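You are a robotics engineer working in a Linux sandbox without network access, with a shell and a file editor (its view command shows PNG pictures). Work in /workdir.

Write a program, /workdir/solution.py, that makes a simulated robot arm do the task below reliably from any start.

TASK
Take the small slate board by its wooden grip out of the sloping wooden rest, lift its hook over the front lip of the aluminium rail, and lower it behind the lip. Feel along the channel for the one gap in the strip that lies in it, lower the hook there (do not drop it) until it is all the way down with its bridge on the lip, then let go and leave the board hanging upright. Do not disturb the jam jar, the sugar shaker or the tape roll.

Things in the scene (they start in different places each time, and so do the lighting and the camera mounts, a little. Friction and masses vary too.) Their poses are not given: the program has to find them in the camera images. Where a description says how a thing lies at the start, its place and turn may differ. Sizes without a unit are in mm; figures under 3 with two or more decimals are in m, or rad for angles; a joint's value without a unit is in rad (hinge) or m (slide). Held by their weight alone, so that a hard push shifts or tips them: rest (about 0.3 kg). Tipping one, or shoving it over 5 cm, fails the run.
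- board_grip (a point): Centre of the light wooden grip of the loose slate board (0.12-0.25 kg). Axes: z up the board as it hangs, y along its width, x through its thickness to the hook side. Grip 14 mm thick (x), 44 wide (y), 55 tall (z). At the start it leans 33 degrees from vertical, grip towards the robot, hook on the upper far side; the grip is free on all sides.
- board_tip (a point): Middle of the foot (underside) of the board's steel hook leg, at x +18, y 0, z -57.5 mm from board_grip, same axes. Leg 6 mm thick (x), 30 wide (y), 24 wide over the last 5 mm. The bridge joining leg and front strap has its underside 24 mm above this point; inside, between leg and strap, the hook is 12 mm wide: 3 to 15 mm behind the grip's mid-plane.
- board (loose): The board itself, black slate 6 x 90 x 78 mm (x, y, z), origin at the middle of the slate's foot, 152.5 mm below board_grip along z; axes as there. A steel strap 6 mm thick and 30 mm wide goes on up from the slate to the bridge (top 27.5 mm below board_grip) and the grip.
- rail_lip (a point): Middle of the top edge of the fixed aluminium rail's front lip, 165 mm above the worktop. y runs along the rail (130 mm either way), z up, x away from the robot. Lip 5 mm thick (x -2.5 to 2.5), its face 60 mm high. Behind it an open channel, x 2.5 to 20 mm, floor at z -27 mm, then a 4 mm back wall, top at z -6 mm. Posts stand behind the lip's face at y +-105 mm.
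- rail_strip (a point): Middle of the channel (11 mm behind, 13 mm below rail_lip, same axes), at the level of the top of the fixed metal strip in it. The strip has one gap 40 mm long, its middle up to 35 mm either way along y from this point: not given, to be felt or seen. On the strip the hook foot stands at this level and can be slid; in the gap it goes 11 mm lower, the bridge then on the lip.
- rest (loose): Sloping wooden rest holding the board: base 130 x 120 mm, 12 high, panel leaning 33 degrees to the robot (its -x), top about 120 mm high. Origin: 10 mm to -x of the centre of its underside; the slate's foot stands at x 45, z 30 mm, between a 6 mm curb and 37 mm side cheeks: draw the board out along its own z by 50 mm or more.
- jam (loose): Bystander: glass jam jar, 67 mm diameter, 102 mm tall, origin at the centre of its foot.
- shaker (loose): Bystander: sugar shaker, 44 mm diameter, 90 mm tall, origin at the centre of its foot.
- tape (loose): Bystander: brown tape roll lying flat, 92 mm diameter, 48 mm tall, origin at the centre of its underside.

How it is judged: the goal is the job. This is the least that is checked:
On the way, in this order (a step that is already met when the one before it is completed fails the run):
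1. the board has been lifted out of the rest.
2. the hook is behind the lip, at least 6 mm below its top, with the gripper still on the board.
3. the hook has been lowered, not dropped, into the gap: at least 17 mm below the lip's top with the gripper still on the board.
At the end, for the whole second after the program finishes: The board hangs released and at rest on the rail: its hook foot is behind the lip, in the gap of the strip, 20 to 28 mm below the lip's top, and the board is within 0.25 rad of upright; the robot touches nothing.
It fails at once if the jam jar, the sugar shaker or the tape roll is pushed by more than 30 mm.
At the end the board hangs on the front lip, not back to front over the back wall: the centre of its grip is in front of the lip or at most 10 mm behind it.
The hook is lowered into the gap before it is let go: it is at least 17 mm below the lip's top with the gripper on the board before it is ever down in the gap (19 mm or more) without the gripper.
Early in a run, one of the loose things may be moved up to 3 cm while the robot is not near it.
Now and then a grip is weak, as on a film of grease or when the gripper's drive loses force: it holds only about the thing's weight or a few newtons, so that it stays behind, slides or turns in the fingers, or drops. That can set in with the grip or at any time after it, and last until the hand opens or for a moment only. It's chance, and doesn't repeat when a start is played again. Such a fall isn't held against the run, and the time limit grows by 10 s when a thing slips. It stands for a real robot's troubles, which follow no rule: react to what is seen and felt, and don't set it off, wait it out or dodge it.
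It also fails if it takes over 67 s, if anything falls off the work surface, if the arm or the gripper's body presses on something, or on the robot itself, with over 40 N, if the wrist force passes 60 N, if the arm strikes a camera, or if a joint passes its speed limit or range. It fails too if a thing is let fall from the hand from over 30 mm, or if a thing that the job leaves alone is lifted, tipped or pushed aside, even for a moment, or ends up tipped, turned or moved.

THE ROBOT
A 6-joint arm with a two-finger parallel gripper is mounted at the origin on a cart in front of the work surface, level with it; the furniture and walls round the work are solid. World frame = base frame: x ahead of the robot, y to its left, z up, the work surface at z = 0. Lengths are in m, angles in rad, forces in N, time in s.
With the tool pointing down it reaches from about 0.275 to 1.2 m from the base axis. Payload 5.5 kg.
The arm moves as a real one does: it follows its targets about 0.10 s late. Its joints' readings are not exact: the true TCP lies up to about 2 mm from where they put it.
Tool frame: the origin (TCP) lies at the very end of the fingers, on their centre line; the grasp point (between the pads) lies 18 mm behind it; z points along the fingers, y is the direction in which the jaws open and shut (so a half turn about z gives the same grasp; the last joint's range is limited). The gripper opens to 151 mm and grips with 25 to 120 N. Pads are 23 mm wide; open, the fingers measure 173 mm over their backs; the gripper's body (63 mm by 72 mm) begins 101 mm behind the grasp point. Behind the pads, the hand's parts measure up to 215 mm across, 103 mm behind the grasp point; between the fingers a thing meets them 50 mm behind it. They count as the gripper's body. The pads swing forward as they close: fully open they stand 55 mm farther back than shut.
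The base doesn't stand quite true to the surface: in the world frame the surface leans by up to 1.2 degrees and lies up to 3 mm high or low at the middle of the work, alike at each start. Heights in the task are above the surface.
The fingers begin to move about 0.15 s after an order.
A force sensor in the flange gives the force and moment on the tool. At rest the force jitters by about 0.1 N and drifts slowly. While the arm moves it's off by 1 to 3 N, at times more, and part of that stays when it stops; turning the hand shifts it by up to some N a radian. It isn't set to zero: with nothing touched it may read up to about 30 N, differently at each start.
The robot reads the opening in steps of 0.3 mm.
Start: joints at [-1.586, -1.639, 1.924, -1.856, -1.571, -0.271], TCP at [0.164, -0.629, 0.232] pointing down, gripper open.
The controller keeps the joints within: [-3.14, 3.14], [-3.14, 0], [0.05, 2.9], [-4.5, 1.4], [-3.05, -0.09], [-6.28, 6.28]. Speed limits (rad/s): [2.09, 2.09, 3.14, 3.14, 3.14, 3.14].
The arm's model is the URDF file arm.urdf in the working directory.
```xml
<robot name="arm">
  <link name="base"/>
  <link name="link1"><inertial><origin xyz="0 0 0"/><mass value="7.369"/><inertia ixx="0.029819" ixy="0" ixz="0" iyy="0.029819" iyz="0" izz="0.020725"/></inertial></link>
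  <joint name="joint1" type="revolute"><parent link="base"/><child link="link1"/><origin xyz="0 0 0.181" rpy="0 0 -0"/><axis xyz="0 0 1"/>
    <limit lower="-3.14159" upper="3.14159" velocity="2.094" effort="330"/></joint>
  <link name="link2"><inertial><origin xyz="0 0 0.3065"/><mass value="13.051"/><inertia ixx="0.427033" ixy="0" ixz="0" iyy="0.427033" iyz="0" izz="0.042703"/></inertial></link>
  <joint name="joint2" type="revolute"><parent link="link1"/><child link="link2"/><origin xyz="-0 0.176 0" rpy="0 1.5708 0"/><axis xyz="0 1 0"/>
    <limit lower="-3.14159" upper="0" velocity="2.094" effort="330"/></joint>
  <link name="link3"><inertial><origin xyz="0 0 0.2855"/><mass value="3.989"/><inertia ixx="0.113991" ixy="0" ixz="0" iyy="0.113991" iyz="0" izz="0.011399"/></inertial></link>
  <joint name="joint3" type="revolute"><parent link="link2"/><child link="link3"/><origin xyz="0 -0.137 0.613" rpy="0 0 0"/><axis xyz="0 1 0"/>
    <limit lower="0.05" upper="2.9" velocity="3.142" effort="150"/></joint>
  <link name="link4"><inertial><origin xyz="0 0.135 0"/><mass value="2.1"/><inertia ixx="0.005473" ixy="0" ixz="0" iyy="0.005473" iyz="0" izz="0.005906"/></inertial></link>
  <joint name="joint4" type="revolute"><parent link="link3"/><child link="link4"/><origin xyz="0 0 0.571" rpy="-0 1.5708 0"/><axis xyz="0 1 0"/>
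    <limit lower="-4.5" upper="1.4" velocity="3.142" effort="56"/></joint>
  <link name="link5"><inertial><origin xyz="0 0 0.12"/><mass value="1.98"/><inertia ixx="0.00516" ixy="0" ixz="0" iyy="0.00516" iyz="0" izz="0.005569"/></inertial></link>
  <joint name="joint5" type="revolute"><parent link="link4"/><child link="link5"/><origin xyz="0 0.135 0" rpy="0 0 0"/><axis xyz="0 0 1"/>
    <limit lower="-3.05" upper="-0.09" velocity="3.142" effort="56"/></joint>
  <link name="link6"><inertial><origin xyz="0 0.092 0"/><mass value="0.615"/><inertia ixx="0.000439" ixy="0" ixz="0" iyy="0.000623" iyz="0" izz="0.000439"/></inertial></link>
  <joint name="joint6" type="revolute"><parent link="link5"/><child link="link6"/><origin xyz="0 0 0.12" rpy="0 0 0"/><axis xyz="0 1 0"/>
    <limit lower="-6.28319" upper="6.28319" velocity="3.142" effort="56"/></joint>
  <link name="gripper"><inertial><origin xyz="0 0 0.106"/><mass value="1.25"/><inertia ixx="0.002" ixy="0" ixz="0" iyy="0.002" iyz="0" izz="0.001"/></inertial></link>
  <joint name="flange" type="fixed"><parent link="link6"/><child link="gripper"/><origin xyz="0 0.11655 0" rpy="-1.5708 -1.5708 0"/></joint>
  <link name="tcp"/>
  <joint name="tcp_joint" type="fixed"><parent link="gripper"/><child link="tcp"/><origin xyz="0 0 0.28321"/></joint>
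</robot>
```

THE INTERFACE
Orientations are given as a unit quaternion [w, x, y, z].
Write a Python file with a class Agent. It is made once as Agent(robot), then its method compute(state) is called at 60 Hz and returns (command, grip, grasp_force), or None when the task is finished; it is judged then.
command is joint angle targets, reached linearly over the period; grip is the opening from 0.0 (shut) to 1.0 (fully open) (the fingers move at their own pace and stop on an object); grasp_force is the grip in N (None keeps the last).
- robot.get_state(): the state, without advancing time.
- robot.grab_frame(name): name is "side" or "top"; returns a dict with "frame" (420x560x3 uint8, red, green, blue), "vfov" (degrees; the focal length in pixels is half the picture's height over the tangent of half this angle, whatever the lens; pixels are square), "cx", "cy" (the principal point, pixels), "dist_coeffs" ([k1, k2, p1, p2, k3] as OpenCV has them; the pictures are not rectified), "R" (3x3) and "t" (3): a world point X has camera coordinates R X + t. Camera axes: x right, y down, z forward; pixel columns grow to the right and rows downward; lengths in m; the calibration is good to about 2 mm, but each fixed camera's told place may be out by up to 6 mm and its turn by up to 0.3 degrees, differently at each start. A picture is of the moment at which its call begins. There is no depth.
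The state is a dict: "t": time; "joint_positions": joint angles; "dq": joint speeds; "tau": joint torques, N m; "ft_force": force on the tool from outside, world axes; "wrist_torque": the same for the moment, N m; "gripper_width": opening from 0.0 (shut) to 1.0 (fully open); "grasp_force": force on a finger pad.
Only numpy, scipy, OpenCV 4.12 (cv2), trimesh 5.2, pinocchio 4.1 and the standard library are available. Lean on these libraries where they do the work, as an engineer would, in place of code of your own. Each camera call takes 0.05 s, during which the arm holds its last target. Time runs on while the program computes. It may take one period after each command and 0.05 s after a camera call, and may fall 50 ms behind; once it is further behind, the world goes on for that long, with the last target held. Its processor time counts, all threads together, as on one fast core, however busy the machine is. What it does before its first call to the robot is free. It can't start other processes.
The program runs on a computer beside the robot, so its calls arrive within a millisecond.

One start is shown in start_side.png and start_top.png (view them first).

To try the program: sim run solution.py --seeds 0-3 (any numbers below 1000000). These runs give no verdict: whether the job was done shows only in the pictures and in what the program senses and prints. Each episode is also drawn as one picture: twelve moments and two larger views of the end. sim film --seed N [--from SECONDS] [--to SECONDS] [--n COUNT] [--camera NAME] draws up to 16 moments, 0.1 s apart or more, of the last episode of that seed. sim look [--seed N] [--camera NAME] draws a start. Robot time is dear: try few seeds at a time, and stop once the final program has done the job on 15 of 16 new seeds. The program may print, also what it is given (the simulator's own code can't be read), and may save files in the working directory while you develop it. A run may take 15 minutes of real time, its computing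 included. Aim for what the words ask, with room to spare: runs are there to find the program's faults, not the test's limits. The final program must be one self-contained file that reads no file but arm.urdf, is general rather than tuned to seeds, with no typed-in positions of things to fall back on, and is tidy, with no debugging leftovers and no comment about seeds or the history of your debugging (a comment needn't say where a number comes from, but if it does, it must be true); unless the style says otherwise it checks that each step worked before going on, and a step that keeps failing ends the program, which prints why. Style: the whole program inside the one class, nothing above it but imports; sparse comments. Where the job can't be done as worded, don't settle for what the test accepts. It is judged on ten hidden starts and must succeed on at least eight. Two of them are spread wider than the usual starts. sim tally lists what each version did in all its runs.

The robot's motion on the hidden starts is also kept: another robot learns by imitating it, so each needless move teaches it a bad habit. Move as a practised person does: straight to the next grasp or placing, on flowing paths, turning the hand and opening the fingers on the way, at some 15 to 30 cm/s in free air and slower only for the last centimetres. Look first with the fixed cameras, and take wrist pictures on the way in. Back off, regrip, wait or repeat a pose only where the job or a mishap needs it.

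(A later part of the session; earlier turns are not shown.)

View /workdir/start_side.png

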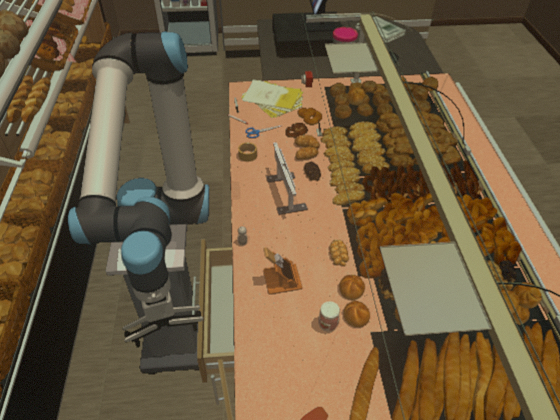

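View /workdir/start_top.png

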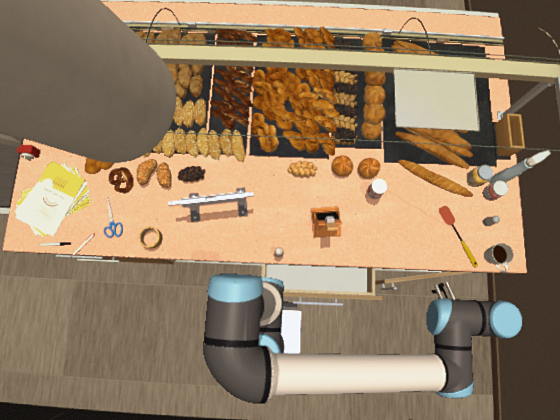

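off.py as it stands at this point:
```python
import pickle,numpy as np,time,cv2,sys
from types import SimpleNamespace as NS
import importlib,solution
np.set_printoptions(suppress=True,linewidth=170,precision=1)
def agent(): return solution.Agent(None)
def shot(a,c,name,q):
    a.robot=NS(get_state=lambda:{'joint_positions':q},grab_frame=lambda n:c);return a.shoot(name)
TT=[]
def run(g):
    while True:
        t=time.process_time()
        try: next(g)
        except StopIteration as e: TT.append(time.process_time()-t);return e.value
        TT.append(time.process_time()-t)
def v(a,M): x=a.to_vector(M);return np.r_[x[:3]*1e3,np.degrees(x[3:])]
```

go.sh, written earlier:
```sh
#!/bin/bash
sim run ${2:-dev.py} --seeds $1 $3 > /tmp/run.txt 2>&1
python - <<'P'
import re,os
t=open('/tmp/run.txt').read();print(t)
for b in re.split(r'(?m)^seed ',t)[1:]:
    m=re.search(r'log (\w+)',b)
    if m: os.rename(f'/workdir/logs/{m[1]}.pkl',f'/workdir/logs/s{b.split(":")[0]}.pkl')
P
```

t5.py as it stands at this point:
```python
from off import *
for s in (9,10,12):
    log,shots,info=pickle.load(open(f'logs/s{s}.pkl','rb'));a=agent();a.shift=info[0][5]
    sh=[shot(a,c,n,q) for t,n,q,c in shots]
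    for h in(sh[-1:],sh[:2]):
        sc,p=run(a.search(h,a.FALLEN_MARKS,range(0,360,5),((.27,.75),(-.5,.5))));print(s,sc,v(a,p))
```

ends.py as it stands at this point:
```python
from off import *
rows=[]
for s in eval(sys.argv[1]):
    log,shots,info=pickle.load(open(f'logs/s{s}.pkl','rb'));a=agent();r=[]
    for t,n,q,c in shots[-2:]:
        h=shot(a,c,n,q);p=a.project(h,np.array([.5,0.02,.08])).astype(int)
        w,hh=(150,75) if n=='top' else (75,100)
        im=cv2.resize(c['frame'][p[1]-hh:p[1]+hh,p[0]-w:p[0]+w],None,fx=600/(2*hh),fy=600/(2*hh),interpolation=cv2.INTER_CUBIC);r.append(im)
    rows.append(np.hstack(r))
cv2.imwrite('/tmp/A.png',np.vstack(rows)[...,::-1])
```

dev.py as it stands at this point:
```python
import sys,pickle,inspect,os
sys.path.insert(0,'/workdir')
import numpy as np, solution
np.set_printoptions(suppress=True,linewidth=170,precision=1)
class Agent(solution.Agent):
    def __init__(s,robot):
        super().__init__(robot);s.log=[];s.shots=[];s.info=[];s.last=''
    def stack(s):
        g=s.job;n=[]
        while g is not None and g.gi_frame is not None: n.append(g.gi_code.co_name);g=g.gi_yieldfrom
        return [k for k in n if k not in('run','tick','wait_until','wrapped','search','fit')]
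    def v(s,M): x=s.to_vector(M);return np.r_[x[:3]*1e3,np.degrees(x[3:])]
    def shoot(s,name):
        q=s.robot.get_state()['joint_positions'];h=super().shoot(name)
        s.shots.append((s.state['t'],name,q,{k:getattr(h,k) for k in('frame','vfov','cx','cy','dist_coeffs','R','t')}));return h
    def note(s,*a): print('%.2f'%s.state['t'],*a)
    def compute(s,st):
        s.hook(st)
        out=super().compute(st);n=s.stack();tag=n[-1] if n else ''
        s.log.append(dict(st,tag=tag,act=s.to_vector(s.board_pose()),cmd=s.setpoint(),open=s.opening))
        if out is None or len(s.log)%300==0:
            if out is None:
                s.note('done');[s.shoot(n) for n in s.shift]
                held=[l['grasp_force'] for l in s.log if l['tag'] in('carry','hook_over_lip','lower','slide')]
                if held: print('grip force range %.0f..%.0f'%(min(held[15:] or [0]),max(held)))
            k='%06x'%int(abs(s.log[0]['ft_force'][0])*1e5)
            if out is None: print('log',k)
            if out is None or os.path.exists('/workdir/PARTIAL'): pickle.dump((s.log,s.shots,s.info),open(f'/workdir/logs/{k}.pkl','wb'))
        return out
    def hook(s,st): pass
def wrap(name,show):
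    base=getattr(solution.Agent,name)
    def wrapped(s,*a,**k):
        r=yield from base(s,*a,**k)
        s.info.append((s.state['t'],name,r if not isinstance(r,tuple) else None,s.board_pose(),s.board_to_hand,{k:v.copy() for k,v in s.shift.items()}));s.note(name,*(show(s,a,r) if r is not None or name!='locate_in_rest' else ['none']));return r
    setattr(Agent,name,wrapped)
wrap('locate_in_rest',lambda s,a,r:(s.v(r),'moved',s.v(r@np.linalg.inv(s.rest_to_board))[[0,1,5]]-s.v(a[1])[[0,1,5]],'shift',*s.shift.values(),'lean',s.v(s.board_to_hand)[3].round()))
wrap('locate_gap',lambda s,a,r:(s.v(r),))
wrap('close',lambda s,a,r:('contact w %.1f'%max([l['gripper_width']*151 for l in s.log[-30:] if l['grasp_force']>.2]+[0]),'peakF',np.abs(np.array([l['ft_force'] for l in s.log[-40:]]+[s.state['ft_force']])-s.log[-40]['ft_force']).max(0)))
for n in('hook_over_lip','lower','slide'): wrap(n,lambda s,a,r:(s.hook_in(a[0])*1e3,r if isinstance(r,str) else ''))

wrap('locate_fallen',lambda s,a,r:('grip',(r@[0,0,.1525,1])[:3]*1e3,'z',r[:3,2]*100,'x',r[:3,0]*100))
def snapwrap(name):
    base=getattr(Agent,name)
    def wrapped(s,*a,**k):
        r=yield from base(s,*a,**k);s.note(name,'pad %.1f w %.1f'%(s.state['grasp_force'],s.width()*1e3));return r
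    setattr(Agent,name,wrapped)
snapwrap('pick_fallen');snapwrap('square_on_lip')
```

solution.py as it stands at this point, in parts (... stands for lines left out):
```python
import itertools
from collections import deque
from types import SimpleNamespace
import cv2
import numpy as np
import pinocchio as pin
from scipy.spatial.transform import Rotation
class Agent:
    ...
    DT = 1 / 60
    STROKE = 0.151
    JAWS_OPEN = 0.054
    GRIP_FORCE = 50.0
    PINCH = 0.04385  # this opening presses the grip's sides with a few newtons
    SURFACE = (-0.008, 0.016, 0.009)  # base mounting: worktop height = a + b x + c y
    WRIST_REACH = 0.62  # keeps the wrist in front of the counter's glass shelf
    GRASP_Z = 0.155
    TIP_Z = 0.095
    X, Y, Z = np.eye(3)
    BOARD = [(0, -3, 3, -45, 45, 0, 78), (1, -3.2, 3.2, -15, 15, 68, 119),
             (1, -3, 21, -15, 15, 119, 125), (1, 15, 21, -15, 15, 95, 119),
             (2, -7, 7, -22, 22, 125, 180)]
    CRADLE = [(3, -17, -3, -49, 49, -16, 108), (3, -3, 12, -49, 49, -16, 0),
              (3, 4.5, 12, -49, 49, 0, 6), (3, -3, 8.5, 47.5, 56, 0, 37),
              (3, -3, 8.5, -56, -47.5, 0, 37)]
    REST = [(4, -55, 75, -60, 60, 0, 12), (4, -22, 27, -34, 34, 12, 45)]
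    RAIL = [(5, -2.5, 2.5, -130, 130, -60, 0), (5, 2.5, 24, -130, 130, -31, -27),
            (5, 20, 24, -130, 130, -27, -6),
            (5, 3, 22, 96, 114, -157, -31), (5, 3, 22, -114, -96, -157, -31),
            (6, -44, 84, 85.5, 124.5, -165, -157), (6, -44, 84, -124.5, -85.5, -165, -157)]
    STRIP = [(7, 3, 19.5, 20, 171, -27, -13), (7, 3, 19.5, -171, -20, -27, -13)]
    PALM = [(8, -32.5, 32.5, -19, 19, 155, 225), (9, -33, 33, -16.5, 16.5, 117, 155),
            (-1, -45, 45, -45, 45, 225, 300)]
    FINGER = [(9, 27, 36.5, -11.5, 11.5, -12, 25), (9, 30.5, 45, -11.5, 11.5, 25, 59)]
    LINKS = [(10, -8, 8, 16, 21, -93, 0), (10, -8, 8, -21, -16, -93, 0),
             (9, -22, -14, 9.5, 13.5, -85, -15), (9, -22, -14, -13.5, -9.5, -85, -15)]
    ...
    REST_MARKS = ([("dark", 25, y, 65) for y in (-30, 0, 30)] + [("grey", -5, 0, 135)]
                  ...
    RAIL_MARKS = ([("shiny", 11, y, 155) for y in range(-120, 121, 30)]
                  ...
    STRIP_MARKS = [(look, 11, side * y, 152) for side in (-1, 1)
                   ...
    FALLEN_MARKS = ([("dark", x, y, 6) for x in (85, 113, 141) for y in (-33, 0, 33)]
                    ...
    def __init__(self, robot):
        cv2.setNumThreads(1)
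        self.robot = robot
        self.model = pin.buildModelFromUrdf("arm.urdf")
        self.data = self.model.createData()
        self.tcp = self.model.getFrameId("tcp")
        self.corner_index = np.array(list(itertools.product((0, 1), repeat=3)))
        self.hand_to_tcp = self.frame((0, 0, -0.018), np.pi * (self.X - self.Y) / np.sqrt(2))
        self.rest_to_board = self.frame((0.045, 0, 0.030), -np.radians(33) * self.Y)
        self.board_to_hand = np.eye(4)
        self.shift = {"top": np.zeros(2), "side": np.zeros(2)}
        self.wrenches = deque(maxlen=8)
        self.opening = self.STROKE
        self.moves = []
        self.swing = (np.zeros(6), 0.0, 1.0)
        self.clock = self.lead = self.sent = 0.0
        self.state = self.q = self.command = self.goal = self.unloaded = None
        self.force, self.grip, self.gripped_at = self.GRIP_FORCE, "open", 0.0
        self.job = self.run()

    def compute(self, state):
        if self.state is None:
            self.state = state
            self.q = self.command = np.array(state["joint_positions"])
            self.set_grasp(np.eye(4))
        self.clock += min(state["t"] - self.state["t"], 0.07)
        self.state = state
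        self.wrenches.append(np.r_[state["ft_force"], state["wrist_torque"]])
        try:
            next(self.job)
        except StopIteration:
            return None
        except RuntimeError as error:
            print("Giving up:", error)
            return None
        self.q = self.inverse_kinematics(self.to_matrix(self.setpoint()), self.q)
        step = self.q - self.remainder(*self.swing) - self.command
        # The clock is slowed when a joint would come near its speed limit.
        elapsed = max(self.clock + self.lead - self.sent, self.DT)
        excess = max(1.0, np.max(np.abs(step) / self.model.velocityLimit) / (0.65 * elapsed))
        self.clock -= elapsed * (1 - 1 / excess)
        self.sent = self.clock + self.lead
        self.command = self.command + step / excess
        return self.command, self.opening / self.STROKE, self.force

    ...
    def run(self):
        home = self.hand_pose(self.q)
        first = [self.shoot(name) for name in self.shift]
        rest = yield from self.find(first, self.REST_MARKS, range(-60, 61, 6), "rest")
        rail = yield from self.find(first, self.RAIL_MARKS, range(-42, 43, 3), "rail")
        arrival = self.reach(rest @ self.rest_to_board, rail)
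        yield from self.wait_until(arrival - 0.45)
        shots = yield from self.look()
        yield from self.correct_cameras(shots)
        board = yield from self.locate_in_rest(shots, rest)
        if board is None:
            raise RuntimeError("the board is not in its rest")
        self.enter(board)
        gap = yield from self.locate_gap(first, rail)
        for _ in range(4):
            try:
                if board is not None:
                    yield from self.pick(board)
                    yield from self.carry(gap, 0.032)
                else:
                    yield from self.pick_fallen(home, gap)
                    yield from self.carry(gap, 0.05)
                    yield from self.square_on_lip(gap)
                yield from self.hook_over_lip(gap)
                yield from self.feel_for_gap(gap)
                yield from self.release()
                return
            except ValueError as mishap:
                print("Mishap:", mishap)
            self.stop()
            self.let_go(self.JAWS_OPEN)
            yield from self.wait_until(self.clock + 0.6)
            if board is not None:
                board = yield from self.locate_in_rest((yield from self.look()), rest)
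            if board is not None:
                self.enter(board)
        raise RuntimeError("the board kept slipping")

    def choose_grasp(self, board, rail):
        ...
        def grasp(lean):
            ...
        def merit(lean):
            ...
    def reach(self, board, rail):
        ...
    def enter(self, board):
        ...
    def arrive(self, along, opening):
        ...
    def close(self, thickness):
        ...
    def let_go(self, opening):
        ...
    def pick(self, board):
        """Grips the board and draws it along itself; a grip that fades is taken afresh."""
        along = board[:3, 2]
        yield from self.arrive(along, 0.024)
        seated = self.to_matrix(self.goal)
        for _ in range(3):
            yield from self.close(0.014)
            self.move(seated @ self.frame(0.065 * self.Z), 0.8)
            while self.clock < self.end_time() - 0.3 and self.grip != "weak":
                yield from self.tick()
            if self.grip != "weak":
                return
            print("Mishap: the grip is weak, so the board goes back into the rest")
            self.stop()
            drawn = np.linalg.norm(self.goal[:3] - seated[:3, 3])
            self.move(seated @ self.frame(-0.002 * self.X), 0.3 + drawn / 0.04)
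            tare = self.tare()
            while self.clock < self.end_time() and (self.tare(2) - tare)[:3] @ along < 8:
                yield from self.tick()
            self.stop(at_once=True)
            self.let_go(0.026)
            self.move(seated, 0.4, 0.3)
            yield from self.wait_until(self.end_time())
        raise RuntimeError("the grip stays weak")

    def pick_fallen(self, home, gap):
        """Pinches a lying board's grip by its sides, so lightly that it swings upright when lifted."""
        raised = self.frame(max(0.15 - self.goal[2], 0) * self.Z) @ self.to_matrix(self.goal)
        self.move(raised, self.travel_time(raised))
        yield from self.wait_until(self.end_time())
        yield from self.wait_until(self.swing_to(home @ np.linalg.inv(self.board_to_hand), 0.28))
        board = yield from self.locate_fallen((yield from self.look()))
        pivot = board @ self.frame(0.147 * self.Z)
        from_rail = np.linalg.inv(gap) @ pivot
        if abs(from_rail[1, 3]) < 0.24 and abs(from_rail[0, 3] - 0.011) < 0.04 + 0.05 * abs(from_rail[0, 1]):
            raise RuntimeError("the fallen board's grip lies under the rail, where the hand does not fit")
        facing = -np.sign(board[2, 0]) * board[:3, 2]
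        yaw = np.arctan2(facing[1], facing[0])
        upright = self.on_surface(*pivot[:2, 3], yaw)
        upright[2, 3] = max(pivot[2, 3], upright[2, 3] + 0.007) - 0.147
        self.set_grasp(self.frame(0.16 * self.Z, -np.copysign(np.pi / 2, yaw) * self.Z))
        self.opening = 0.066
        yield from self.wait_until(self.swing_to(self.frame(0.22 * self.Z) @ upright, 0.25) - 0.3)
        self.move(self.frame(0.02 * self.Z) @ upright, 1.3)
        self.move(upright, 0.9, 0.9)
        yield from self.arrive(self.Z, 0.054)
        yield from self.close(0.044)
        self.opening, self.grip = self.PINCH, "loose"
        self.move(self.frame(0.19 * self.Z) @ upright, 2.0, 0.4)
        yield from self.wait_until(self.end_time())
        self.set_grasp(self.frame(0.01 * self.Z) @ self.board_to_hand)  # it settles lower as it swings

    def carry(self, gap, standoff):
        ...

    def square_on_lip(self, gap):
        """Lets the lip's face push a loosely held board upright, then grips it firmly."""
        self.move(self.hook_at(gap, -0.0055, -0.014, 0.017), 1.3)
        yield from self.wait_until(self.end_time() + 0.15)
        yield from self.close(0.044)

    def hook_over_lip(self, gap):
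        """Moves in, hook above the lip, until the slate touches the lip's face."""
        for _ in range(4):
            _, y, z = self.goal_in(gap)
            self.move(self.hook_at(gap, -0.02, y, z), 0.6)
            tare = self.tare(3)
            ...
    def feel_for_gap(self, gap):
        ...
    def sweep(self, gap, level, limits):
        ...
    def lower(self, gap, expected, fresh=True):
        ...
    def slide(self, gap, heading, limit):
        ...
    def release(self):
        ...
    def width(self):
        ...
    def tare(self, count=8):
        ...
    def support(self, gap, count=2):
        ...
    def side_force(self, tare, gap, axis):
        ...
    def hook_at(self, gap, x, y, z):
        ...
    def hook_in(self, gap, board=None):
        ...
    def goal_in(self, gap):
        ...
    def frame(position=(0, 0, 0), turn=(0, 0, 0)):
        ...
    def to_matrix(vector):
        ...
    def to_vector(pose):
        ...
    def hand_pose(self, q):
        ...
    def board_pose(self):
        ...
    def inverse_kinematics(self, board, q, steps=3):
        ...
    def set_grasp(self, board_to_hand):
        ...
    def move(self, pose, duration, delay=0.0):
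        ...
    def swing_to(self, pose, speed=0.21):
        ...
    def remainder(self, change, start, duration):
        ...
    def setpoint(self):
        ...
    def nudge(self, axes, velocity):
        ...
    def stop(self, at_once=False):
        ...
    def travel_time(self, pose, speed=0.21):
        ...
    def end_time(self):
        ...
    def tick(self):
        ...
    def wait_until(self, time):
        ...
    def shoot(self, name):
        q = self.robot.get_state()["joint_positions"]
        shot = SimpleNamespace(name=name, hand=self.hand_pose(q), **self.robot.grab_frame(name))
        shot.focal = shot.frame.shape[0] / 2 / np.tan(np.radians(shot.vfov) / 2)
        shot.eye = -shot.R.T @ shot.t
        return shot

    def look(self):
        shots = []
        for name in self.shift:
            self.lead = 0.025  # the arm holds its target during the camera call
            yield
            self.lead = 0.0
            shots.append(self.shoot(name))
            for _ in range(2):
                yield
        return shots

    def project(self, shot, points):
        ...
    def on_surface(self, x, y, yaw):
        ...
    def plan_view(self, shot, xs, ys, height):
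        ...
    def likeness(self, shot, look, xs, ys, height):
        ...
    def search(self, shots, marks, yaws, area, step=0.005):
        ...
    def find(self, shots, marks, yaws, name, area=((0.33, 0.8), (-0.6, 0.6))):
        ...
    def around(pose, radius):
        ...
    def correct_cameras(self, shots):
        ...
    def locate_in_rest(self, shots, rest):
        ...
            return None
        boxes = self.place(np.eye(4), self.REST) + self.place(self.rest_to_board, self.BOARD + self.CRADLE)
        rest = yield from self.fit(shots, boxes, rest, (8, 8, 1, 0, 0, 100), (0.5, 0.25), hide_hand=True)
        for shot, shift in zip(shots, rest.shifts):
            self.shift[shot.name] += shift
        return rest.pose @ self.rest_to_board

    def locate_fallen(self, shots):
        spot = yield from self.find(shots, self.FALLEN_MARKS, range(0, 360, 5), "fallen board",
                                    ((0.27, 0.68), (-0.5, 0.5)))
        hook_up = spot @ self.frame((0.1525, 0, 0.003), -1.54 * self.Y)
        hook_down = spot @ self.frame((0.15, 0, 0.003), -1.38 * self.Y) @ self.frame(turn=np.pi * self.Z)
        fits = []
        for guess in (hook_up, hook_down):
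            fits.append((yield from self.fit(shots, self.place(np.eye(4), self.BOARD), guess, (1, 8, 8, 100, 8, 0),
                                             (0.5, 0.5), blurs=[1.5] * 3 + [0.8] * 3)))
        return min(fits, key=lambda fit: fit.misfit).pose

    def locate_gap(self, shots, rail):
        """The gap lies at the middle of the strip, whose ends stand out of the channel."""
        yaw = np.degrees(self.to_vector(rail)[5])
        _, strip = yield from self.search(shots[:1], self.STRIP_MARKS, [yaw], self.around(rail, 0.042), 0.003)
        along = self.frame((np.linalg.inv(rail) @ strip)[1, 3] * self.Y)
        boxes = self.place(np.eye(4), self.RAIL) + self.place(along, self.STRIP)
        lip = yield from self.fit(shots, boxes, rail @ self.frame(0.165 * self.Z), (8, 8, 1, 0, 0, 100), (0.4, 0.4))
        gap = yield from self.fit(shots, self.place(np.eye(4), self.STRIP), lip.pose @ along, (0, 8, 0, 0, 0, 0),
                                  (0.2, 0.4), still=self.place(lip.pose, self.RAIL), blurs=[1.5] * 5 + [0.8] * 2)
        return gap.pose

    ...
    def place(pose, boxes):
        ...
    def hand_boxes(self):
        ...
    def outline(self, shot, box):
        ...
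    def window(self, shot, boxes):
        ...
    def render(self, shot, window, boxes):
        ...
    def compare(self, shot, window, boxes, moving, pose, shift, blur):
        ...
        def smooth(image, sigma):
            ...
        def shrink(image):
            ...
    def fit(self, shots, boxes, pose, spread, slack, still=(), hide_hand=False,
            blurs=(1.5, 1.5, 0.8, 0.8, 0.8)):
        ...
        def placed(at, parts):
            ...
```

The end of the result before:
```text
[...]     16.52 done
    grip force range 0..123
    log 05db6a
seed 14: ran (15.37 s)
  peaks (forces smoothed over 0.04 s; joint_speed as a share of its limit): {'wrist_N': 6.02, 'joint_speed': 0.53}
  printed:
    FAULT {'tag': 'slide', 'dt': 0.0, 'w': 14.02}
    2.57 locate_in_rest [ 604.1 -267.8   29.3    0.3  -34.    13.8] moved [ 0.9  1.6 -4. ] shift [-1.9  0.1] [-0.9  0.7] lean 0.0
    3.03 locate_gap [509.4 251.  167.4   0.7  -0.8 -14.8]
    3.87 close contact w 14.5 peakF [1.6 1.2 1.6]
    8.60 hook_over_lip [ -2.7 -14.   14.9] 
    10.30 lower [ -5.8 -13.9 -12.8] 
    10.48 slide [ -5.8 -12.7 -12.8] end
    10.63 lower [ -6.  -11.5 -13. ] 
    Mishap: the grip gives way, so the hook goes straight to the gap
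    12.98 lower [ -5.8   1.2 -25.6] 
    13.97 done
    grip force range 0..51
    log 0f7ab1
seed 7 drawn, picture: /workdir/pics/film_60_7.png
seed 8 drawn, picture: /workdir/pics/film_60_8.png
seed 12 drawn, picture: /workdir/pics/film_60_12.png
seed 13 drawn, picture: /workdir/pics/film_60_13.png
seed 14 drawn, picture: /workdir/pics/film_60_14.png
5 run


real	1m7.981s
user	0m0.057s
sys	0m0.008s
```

```bash
cd /workdir; cat > moved.py <<'E'
from off import *
ims=[]
for s in eval(sys.argv[1]):
    log,shots,info=pickle.load(open(f'logs/s{s}.pkl','rb'));a=agent()
    xs,ys=np.arange(.8,.33,-.004),np.arange(.65,-.65,-.004)
    P=[a.plan_view(shot(a,c,n,q),xs,ys,.03).mean(2) for t,n,q,c in (shots[0],shots[2],shots[-2])]
    im=np.dstack(P).clip(0,255).astype('u1');cv2.putText(im,'%d t=%.1f'%(s,shots[2][0]),(3,14),0,.5,(0,255,0));ims.append(im)
while len(ims)%4: ims.append(ims[0]*0)
cv2.imwrite('/tmp/A.png',cv2.resize(np.vstack([np.hstack(ims[i:i+4]) for i in range(0,len(ims),4)])[...,::-1],None,fx=1.4,fy=1.4))
E
python moved.py "range(2,15)"
```

View /tmp/A.png

View /workdir/pics/film_60_13.png

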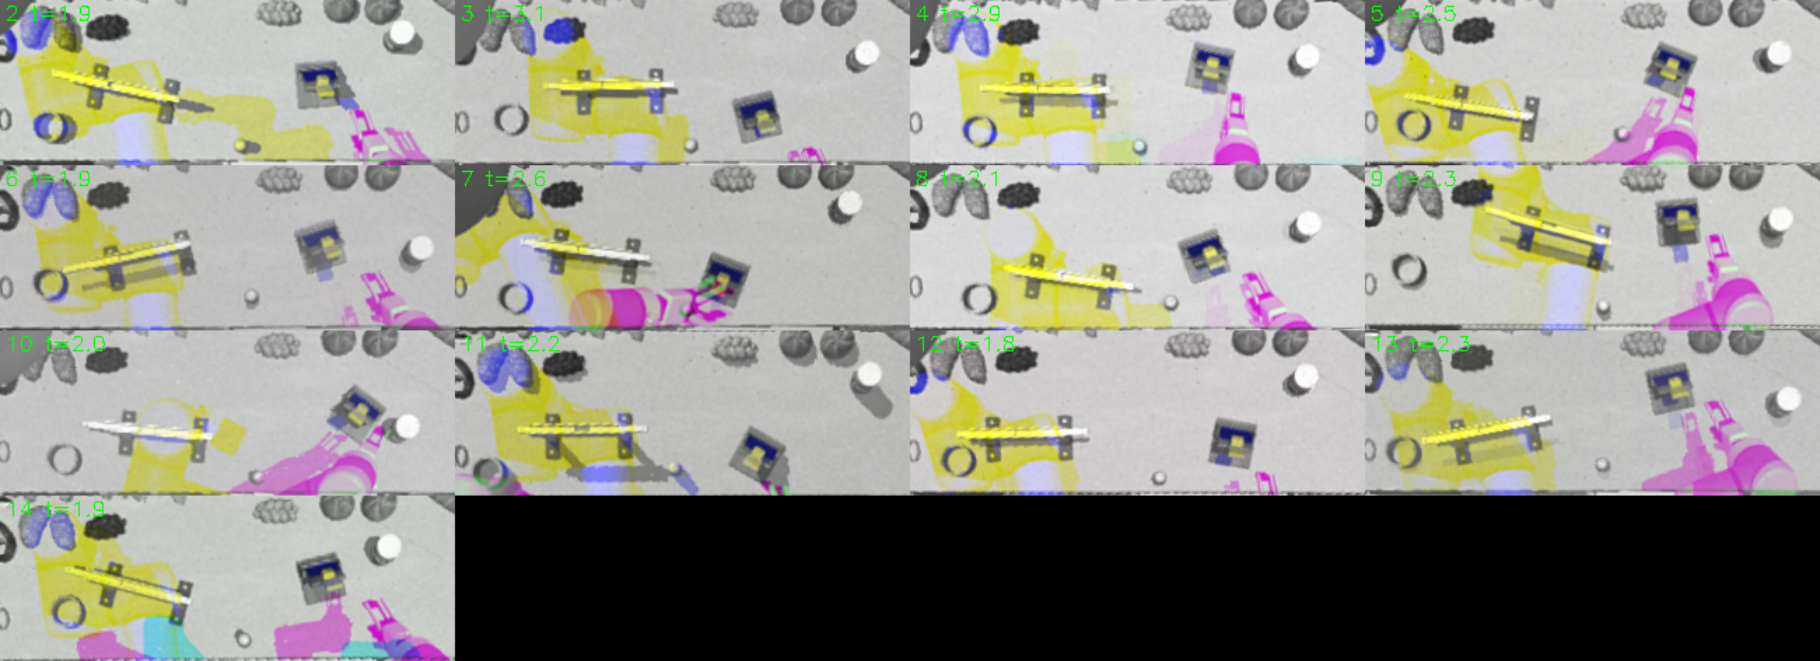

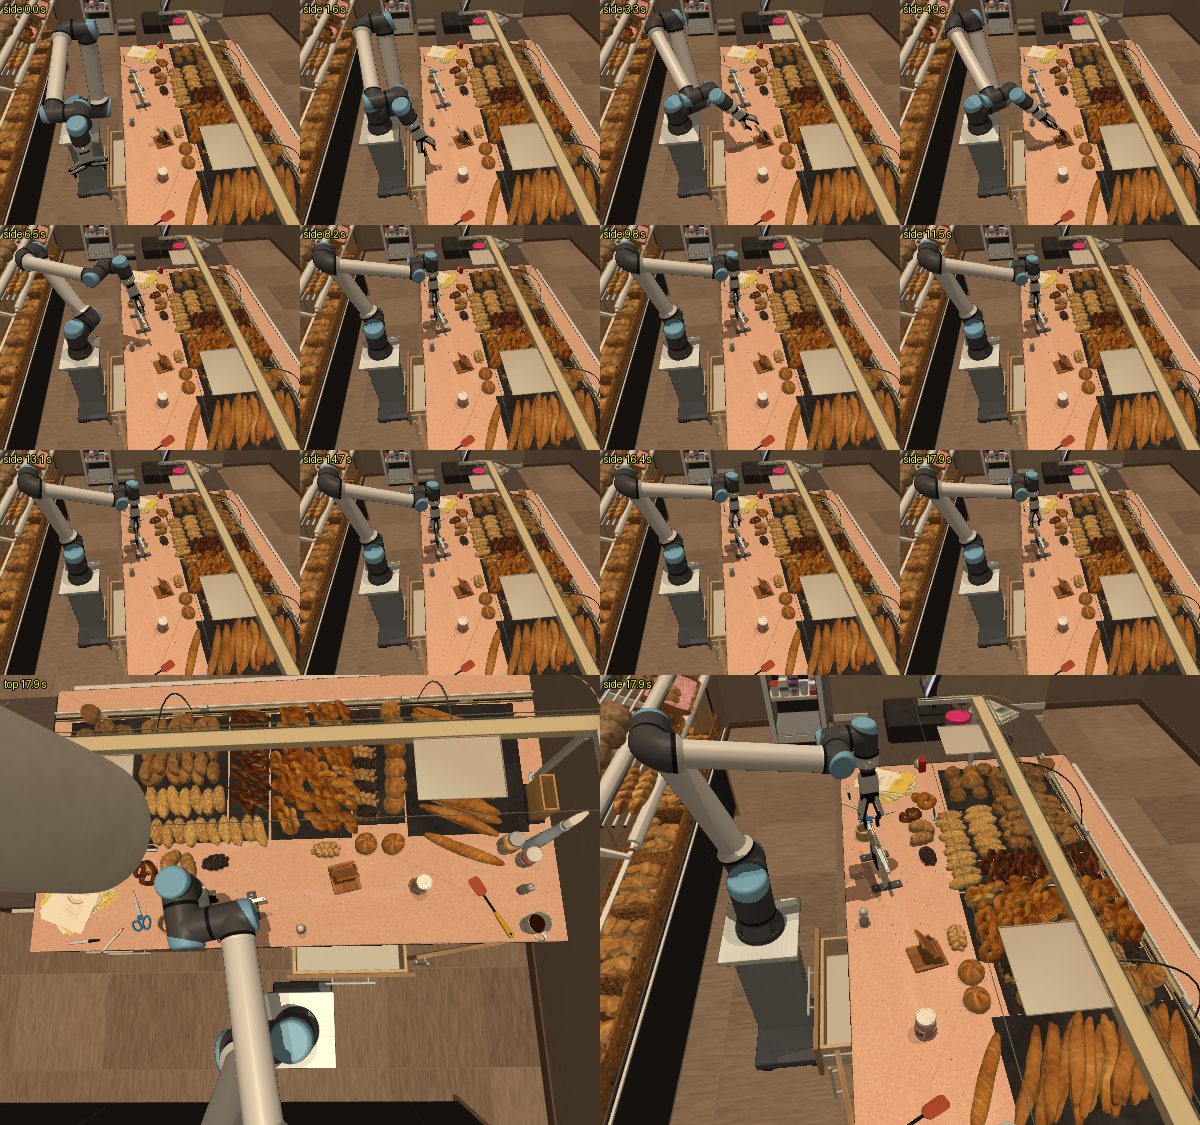

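```bash
cd /workdir; python - <<'E'
s=open('solution.py').read()
def sub(a,b,new):
    global s
    i=s.index(a);j=s.index(b,i);s=s[:i]+new+s[j:]
def rep(a,b):
    global s
    assert s.count(a)==1,a;s=s.replace(a,b)
rep("        self.job = self.run()\n","        self.gap = None\n        self.job, self.background = self.run(), iter(())\n")
rep("            next(self.job)\n","            next(self.job)\n            next(self.background, None)\n")
sub("        if board is None:\n            raise RuntimeError(\"the board is not","            except ValueError as mishap",'''        if board is None:
            raise RuntimeError("the board is not in its rest")
        self.background = self.locate_gap(first, rail)
        for _ in range(5):
            try:
                if board is not None:
                    yield from self.pick(board)
                    yield from self.carry(self.gap, 0.032)
                else:
                    yield from self.pick_fallen(home, self.gap)
                    yield from self.carry(self.gap, 0.05)
                    yield from self.square_on_lip(self.gap)
                yield from self.hook_over_lip(self.gap)
                yield from self.feel_for_gap(self.gap)
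                yield from self.release()
                return
''')
rep('''            if board is not None:
                self.enter(board)
''','')
rep('''        along = board[:3, 2]
''','''        along = board[:3, 2]
        self.enter(board)
        yield from self.check_unmoved(board)
''')
rep("        self.close(0.044)\n\n    def hook","") if 0 else None
rep('''        yield from self.close(0.044)

    def hook_over_lip''','''        yield from self.close(0.044)
        self.move(self.hook_at(gap, -0.022, -0.014, 0.017), 0.5)
        yield from self.wait_until(self.end_time() + 0.15)

    def hook_over_lip''')
rep('''    def look(self):
        shots = []
        for name in self.shift:''','''    def look(self, names=("top", "side")):
        shots = []
        for name in names:''')
rep("    def locate_fallen",'''    def check_unmoved(self, board):
        rest = board @ np.linalg.inv(self.rest_to_board)
        shots = yield from self.look(["top"])
        score, seen = yield from self.search(shots, self.REST_MARKS, [np.degrees(self.to_vector(rest)[5])],
                                             self.around(rest, 0.04), 0.004)
        if score > 0.6 and np.linalg.norm(seen[:2, 3] - rest[:2, 3]) > 0.011:
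            raise ValueError("the rest has been moved")

    def locate_fallen''')
rep("        return gap.pose\n","        self.gap = gap.pose\n")
open('solution.py','w').write(s)
s=open('dev.py').read()
rep("wrap('locate_gap',lambda s,a,r:(s.v(r),))","wrap('locate_gap',lambda s,a,r:(s.v(s.gap),))")
rep("r if not isinstance(r,tuple) else None","s.gap if name=='locate_gap' else r")
s+='''
_search=Agent.search
def search(s,shots,marks,yaws,area,step=.005):
    r=yield from _search(s,shots,marks,yaws,area,step)
    if step==.004: s.note('glance %.2f'%r[0],(r[1][:2,3]-np.mean(area,1))*1e3)
    elif s.state['t']<1.5: print('score %.2f'%r[0],end=' ')
    return r
Agent.search=search
'''
open('dev.py','w').write(s)
s=open('fault.py').read()
i=s.index("    def locate_gap");s=s[:i]+'''    def find(s,shots,marks,*a):
        r=yield from super().find(*(shots,marks)+a)
        return s.frame(s.f.get('early',(0,0,0)))@r if marks is s.REST_MARKS else r
    def locate_in_rest(s,*a):
        r=yield from super().locate_in_rest(*a)
        return r if r is None else s.frame(s.f.pop('late',(0,0,0)))@r
'''
open('fault.py','w').write(s)
E
cat > faults.json <<'E'
{"0999f0":{"tag":"hook_over_lip","dt":0.0,"w":18,"dur":0.35},"05db6a":{"early":[0.025,0.017,0]},"007047":{"late":[0.025,-0.015,0]}}
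E
./go.sh 8,12,13 fault.py;  time ./go.sh 20-31
```

```text
seed 8: ran (14.9 s)
  peaks (forces smoothed over 0.04 s; joint_speed as a share of its limit): {'wrist_N': 5.4, 'joint_speed': 0.64}
  printed:
    FAULT {'late': [0.025, -0.015, 0]}
    score 0.94 score 0.88 2.82 locate_in_rest [ 581.1 -177.4   29.7    0.2  -34.    19.8] moved [-0.7  7.6  1.9] shift [0.2 0.6] [0.1 1.9] lean 0.0
    2.98 glance 0.92 [-24.  16.]
    Mishap: the rest has been moved
    3.33 locate_gap [450.1 178.9 166.    0.6  -0.8  -8.4]
    4.05 locate_in_rest [ 580.8 -177.9   29.7    0.2  -34.    19.4] moved [-1.1  7.3  1.6] shift [0.2 0.6] [0.1 1.9] lean 0.0
    4.22 glance 0.92 [4. 0.]
    5.42 close contact w 15.5 peakF [1.8 1.1 1.4]
    9.27 hook_over_lip [ -5.7 -14.   14.8] 
    10.97 lower [ -8.9 -14.  -12.7] 
    11.57 slide [ -9.1  -7.  -12.9] free
    12.52 lower [ -8.9  -0.6 -23.7] 
    13.50 done
    grip force range 49..51
    log 007047
seed 12: ran (40.15 s)
  peaks (forces smoothed over 0.04 s; joint_speed as a share of its limit): {'wrist_N': 13.76, 'joint_speed': 0.61}
  printed:
    FAULT {'tag': 'hook_over_lip', 'dt': 0.0, 'w': 18, 'dur': 0.35}
    score 0.92 score 0.85 2.50 locate_in_rest [ 518.1 -283.8   27.9    0.8  -33.8  -10.5] moved [ 4.3 -5.7 -4. ] shift [-1.3  0. ] [-2.1 -0.3] lean 5.0
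    2.67 glance 0.95 [4. 4.]
    3.02 locate_gap [473.1 289.9 167.2   0.5  -0.9   1.2]
    3.85 close contact w 14.5 peakF [1.6 1.7 2.5]
    Mishap: the board slipped out of the fingers
    9.08 locate_in_rest none
    14.00 locate_fallen grip [334.5 247.4   8.2] z [-95.4 -29.9   2. ] x [  1.9   0.7 100. ]
    19.45 close contact w 44.5 peakF [1.8 1.7 8.4]
    21.85 pick_fallen pad 4.6 w 44.0
    24.60 close contact w 44.0 peakF [0.8 1.1 0.9]
    25.25 square_on_lip pad 51.5 w 42.2
    26.08 hook_over_lip [ -5.4 -14.   16.8] 
    27.27 lower [ -8.4 -13.9  -4.8] 
    29.23 slide [-8.5 12.2 -4.9] end
    29.48 lower [-8.4 13.6 -4.9] 
    33.07 slide [ -8.5 -35.2  -4.8] end
    33.30 lower [ -8.4 -36.5  -4.8] 
    38.52 slide [-8.5 35.1 -5. ] end
    38.75 lower [-8.4 36.5 -5. ] 
    Giving up: the gap was not found
    38.75 done
    grip force range 0..53
    log 0999f0
seed 13: ran (14.84 s, 0.24 s of it while the program computed)
  peaks (forces smoothed over 0.04 s; joint_speed as a share of its limit): {'wrist_N': 5.13, 'joint_speed': 0.45}
  printed:
    FAULT {'early': [0.025, 0.017, 0]}
    score 0.87 score 0.82 3.13 locate_in_rest [ 671.3 -217.2   30.6    0.4  -34.    12.1] moved [-27.2 -18.5  -5.7] shift [-0.9 -0.9] [-1.9 -0.9] lean 0.0
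    3.38 glance 0.86 [0. 8.]
    3.73 locate_gap [481.7 269.8 167.1   0.3  -1.   10.6]
    4.68 close contact w 15.5 peakF [1.3 1.2 2. ]
    9.08 hook_over_lip [ -5.4 -14.   14.8] 
    10.73 lower [ -8.6 -14.  -12.4] 
    11.35 slide [ -8.8  -6.7 -12.6] free
    12.30 lower [ -8.6  -0.4 -23.4] 
    13.28 done
    grip force range 49..51
    log 05db6a
seed 8 drawn, picture: /workdir/pics/film_63_8.png
seed 12 drawn, picture: /workdir/pics/film_63_12.png
seed 13 drawn, picture: /workdir/pics/film_63_13.png
3 run

seed 20: ran (13.1 s)
  peaks (forces smoothed over 0.04 s; joint_speed as a share of its limit): {'wrist_N': 5.38, 'joint_speed': 0.56}
  printed:
    score 0.89 score 0.90 2.70 locate_in_rest [ 532.2 -253.2   28.3    0.9  -33.8  -13.6] moved [-1.2 12.2  4.9] shift [2.  0.6] [0.5 1.7] lean 15.0
    2.87 glance 0.88 [ 0. -8.]
    3.22 locate_gap [629.9  59.6 167.3   0.6  -0.8  -7.9]
    4.08 close contact w 14.5 peakF [1.1 1.6 1.8]
    7.45 hook_over_lip [ -4.4 -14.   14.8] 
    9.27 lower [ -7.6 -14.  -13.7] 
    9.75 slide [ -7.8  -8.6 -13.9] free
    10.72 lower [ -7.5  -2.2 -24.6] 
    11.70 done
    grip force range 49..51
    log 1ab97d
seed 21: ran (14.72 s)
  peaks (forces smoothed over 0.04 s; joint_speed as a share of its limit): {'wrist_N': 9.41, 'joint_speed': 0.33}
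  printed:
    score 0.88 score 0.72 3.05 locate_in_rest [ 561.6 -219.7   28.9    1.   -33.6  -25. ] moved [ 1.1 -0.8 -0.5] shift [-1.7 -1.4] [-2.3  0.8] lean -20.0
    3.22 glance 0.90 [ 0. -8.]
    3.57 locate_gap [610.  137.3 168.    0.4  -1.    5.7]
    4.35 close contact w 14.5 peakF [0.8 1.7 2.3]
    7.65 hook_over_lip [ -5.4 -14.   14.8] 
    Mishap: the grip gives way, so the hook goes straight to the gap
    10.47 lower [ -8.5   0.9 -19.9] 
    10.93 slide [ -8.6   6.  -20. ] wall
    11.93 slide [ -8.5  -5.  -19.9] wall
    13.32 done
    grip force range 49..125
    log 0f460b
seed 22: ran (13.97 s)
  peaks (forces smoothed over 0.04 s; joint_speed as a share of its limit): {'wrist_N': 5.53, 'joint_speed': 0.59}
  printed:
    score 0.95 score 0.85 2.43 locate_in_rest [ 565.9 -279.9   28.6    0.4  -34.    12.7] moved [2.5 0.4 0.9] shift [-0.   0.5] [-1.6 -1.2] lean 0.0
    2.60 glance 0.90 [ 4. -4.]
    2.95 locate_gap [481.3 230.4 166.9   0.7  -0.7 -15.6]
    3.73 close contact w 15.5 peakF [1.2 0.9 1.8]
    8.25 hook_over_lip [ -6.1 -14.1  14.8] 
    9.98 lower [ -9.3 -13.9 -13. ] 
    10.62 slide [ -9.5  -6.5 -13.2] free
    11.58 lower [ -9.2  -0.1 -24. ] 
    12.57 done
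    grip force range 49..51
    log 0a69c9
seed 23: ran (13.67 s)
  peaks (forces smoothed over 0.04 s; joint_speed as a share of its limit): {'wrist_N': 5.91, 'joint_speed': 0.37}
  printed:
    score 0.89 score 0.84 3.23 locate_in_rest [ 620.3 -207.    30.1    1.   -33.6  -27.1] moved [ 5.5  3.3 -2.5] shift [0.5 0.5] [-2.4 -0.3] lean 0.0
    3.40 glance 0.95 [ 0. -4.]
    3.75 locate_gap [490.2 160.6 166.6   0.6  -0.9  -5.4]
    4.57 close contact w 14.5 peakF [1.8 1.9 2.6]
    8.00 hook_over_lip [ -6.1 -14.   14.8] 
    9.77 lower [ -9.2 -14.  -13.4] 
    10.33 slide [ -9.4  -7.4 -13.6] free
    11.28 lower [ -9.2  -1.  -24.4] 
    12.27 done
    grip force range 49..52
    log 20b31d
seed 24: ran (15.23 s)
  peaks (forces smoothed over 0.04 s; joint_speed as a share of its limit): {'wrist_N': 16.75, 'joint_speed': 0.58}
  printed:
    score 0.89 score 0.78 2.88 locate_in_rest [ 536.8 -196.2   29.     0.7  -33.9   -4.1] moved [ 7.4 -2.9  2.2] shift [-2.2  1.5] [-0.1  2.3] lean 15.0
    3.05 glance 0.93 [4. 4.]
    3.40 locate_gap [516.9 235.4 167.5   0.6  -0.9  -3. ]
    4.23 close contact w 14.5 peakF [1.3 1.8 2. ]
    8.35 hook_over_lip [ -2.7 -14.   14.8] 
    Mishap: the grip gives way, so the hook goes straight to the gap
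    11.07 lower [ -5.8   1.1 -19.4] 
    11.57 slide [ -5.8   6.6 -19.3] wall
    11.78 slide [ -6.    6.1 -19.3] free
    12.03 lower [ -5.6   3.6 -19.4] 
    12.45 slide [ -5.4  -4.3 -19.4] wall
    13.83 done
    grip force range 11..128
    log 04dcb3
seed 25: ran (14.02 s, 0.05 s of it while the program computed)
  peaks (forces smoothed over 0.04 s; joint_speed as a share of its limit): {'wrist_N': 5.59, 'joint_speed': 0.48}
  printed:
    score 0.87 score 0.75 2.78 locate_in_rest [ 612.3 -256.4   29.4    0.5  -34.     5.3] moved [ 3.  -5.5 -0.4] shift [-0.3  1.3] [ 0.1 -2.3] lean 0.0
    2.95 glance 0.86 [4. 0.]
    3.30 locate_gap [546.3 220.8 167.6   0.3  -1.   14.4]
    4.12 close contact w 13.7 peakF [1.4 1.1 0.8]
    8.23 hook_over_lip [ -2.7 -14.   14.8] 
    9.95 lower [ -5.8 -14.  -12.8] 
    10.68 slide [ -6.   -5.1 -13. ] free
    11.63 lower [ -5.8   1.2 -23.8] 
    12.62 done
    grip force range 49..51
    log 01d2bd
seed 26: ran (12.95 s)
  peaks (forces smoothed over 0.04 s; joint_speed as a share of its limit): {'wrist_N': 5.7, 'joint_speed': 0.65}
  printed:
    score 0.94 score 0.93 2.40 locate_in_rest [ 509.9 -247.6   28.     0.4  -34.    12.8] moved [6.5 2.6 1. ] shift [-1.4  1.9] [-0.8  0.2] lean 0.0
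    2.57 glance 0.95 [ 4. -4.]
    2.92 locate_gap [460.8  32.7 164.9   0.6  -0.9  -5.6]
    3.75 close contact w 17.5 peakF [1.7 1.4 2.3]
    7.22 hook_over_lip [ -5.4 -14.   14.8] 
    9.03 lower [ -8.5 -14.1 -13.6] 
    9.62 slide [ -8.7  -7.2 -13.8] free
    10.57 lower [ -8.5  -0.9 -24.6] 
    11.55 done
    grip force range 49..52
    log 0d9fe1
seed 27: ran (14.73 s)
  peaks (forces smoothed over 0.04 s; joint_speed as a share of its limit): {'wrist_N': 5.63, 'joint_speed': 0.59}
  printed:
    score 0.91 score 0.91 2.63 locate_in_rest [ 533.9 -299.    27.8    1.   -33.7  -21.1] moved [-7.8 -2.9 -2.6] shift [ 0.3 -0.9] [ 0.1 -1.1] lean 10.0
    2.80 glance 0.91 [4. 0.]
    3.15 locate_gap [421.8 321.4 166.6   0.7  -0.8 -10.8]
    3.95 close contact w 13.7 peakF [1.1 1.2 1.2]
    8.73 hook_over_lip [ -4.4 -14.1  14.7] 
    10.47 lower [ -7.6 -13.9 -13. ] 
    11.38 slide [ -7.8  -2.6 -13.3] free
    12.35 lower [ -7.6   3.9 -24.1] 
    13.33 done
    grip force range 49..51
    log 074200
seed 28: ran (13.78 s)
  peaks (forces smoothed over 0.04 s; joint_speed as a share of its limit): {'wrist_N': 6.16, 'joint_speed': 0.37}
  printed:
    score 0.93 score 0.86 3.55 locate_in_rest [644.2 -99.6  31.6   0.7 -33.9  -6.3] moved [-0.1 -4.7  0.1] shift [-2.3  0.2] [-0.8 -0. ] lean 0.0
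    3.72 glance 0.95 [8. 4.]
    4.07 locate_gap [458.5 126.7 165.6   0.3  -1.   11. ]
    4.87 close contact w 14.5 peakF [2.4 1.4 1.8]
    8.20 hook_over_lip [ -4.4 -13.9  14.8] 
    9.77 lower [ -7.6 -14.  -11.8] 
    10.43 slide [ -7.8  -6.  -12. ] free
    11.40 lower [ -7.5   0.3 -22.9] 
    12.38 done
    grip force range 49..52
    log 169855
seed 29: ran (13.52 s)
  peaks (forces smoothed over 0.04 s; joint_speed as a share of its limit): {'wrist_N': 6.15, 'joint_speed': 0.51}
  printed:
    score 0.94 score 0.89 2.63 locate_in_rest [ 558.4 -305.2   28.1    0.9  -33.8  -13.4] moved [ 0.  -4.9  5.1] shift [-0.8  0.9] [-0.8 -1.3] lean 5.0
    2.80 glance 0.93 [4. 8.]
    3.15 locate_gap [488.6  95.3 166.    0.4  -1.    4.2]
    3.95 close contact w 15.5 peakF [1.5 1.  1.5]
    7.77 hook_over_lip [ -3.4 -14.   14.9] 
    9.52 lower [ -6.4 -14.1 -13.1] 
    10.18 slide [ -6.6  -6.  -13.3] free
    11.13 lower [ -6.4   0.3 -24.1] 
    12.12 done
    grip force range 49..52
    log 11d7b9
seed 30: ran (13.2 s)
  peaks (forces smoothed over 0.04 s; joint_speed as a share of its limit): {'wrist_N': 5.38, 'joint_speed': 0.55}
  printed:
    score 0.91 score 0.92 2.48 locate_in_rest [ 538.4 -308.9   27.6    0.9  -33.8  -13.4] moved [ 5.   1.5 -0.9] shift [0.4 1.5] [-0.2 -0.4] lean 0.0
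    2.65 glance 0.93 [4. 4.]
    3.00 locate_gap [444.7  85.  164.8   0.4  -1.    5.1]
    3.80 close contact w 13.7 peakF [1.4 1.3 1.8]
    7.58 hook_over_lip [ -3.4 -14.   14.8] 
    Mishap: the grip gives way, so the hook goes straight to the gap
    10.82 lower [ -6.6   1.  -23.5] 
    11.80 done
    grip force range 47..49
    log 056818
seed 31: ran (15.8 s)
  peaks (forces smoothed over 0.04 s; joint_speed as a share of its limit): {'wrist_N': 3.82, 'joint_speed': 0.22}
  printed:
    score 0.78 score 0.69 3.98 locate_in_rest [ 843.6 -165.3   34.3    0.8  -33.8  -11.8] moved [ 0.  -6.2  0.7] shift [-1.   1.2] [-2.5  0.9] lean 0.0
    4.15 glance 0.68 [ 12. -36.]
    Mishap: the rest has been moved
    4.50 locate_gap [498.5 114.3 166.1   0.2  -1.   16.5]
    5.22 locate_in_rest [ 853.2 -203.5   33.4    0.8  -33.8  -11.6] moved [  9.5 -44.5   0.9] shift [-1.4  1.3] [-2.5  1.1] lean 0.0
    5.38 glance 0.68 [4. 0.]
    Mishap: the fingers missed the grip
    8.62 locate_in_rest [ 841.3 -168.3   34.4    0.9  -33.7  -19.4] moved [-0.8 -3.4 -6.9] shift [-0.8  1.4] [-2.4  0.9] lean 0.0
    8.78 glance 0.57 [20. 36.]
    Mishap: the fingers missed the grip
    11.93 locate_in_rest [ 852.3 -185.2   33.6    0.9  -33.7  -16. ] moved [  9.4 -22.9  -3.5] shift [-1.2  1. ] [-2.5  1. ] lean 0.0
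    12.10 glance 0.63 [  4. -24.]
    Mishap: the rest has been moved
    13.17 locate_in_rest [ 845.6 -166.    33.8    0.9  -33.7  -16.1] moved [ 2.7 -3.6 -3.7] shift [-1.5  0.3] [-2.7  1.1] lean 0.0
    13.33 glance 0.65 [  4. -40.]
    Mishap: the rest has been moved
    14.40 locate_in_rest [ 845.5 -166.2   34.     0.9  -33.7  -16.9] moved [ 2.8 -3.2 -4.4] shift [-1.5 -0.1] [-2.8  1.2] lean 0.0
    Giving up: the board kept slipping
    14.40 done
    log 1a00fa
seed 20 drawn, picture: /workdir/pics/film_75_20.png
seed 21 drawn, picture: /workdir/pics/film_75_21.png
seed 22 drawn, picture: /workdir/pics/film_75_22.png
seed 23 drawn, picture: /workdir/pics/film_75_23.png
seed 24 drawn, picture: /workdir/pics/film_75_24.png
seed 25 drawn, picture: /workdir/pics/film_75_25.png
seed 26 drawn, picture: /workdir/pics/film_75_26.png
seed 27 drawn, picture: /workdir/pics/film_75_27.png
seed 28 drawn, picture: /workdir/pics/film_75_28.png
seed 29 drawn, picture: /workdir/pics/film_75_29.png
seed 30 drawn, picture: /workdir/pics/film_75_30.png
seed 31 drawn, picture: /workdir/pics/film_75_31.png
12 run


real	1m51.495s
user	0m0.046s
sys	0m0.022s
```

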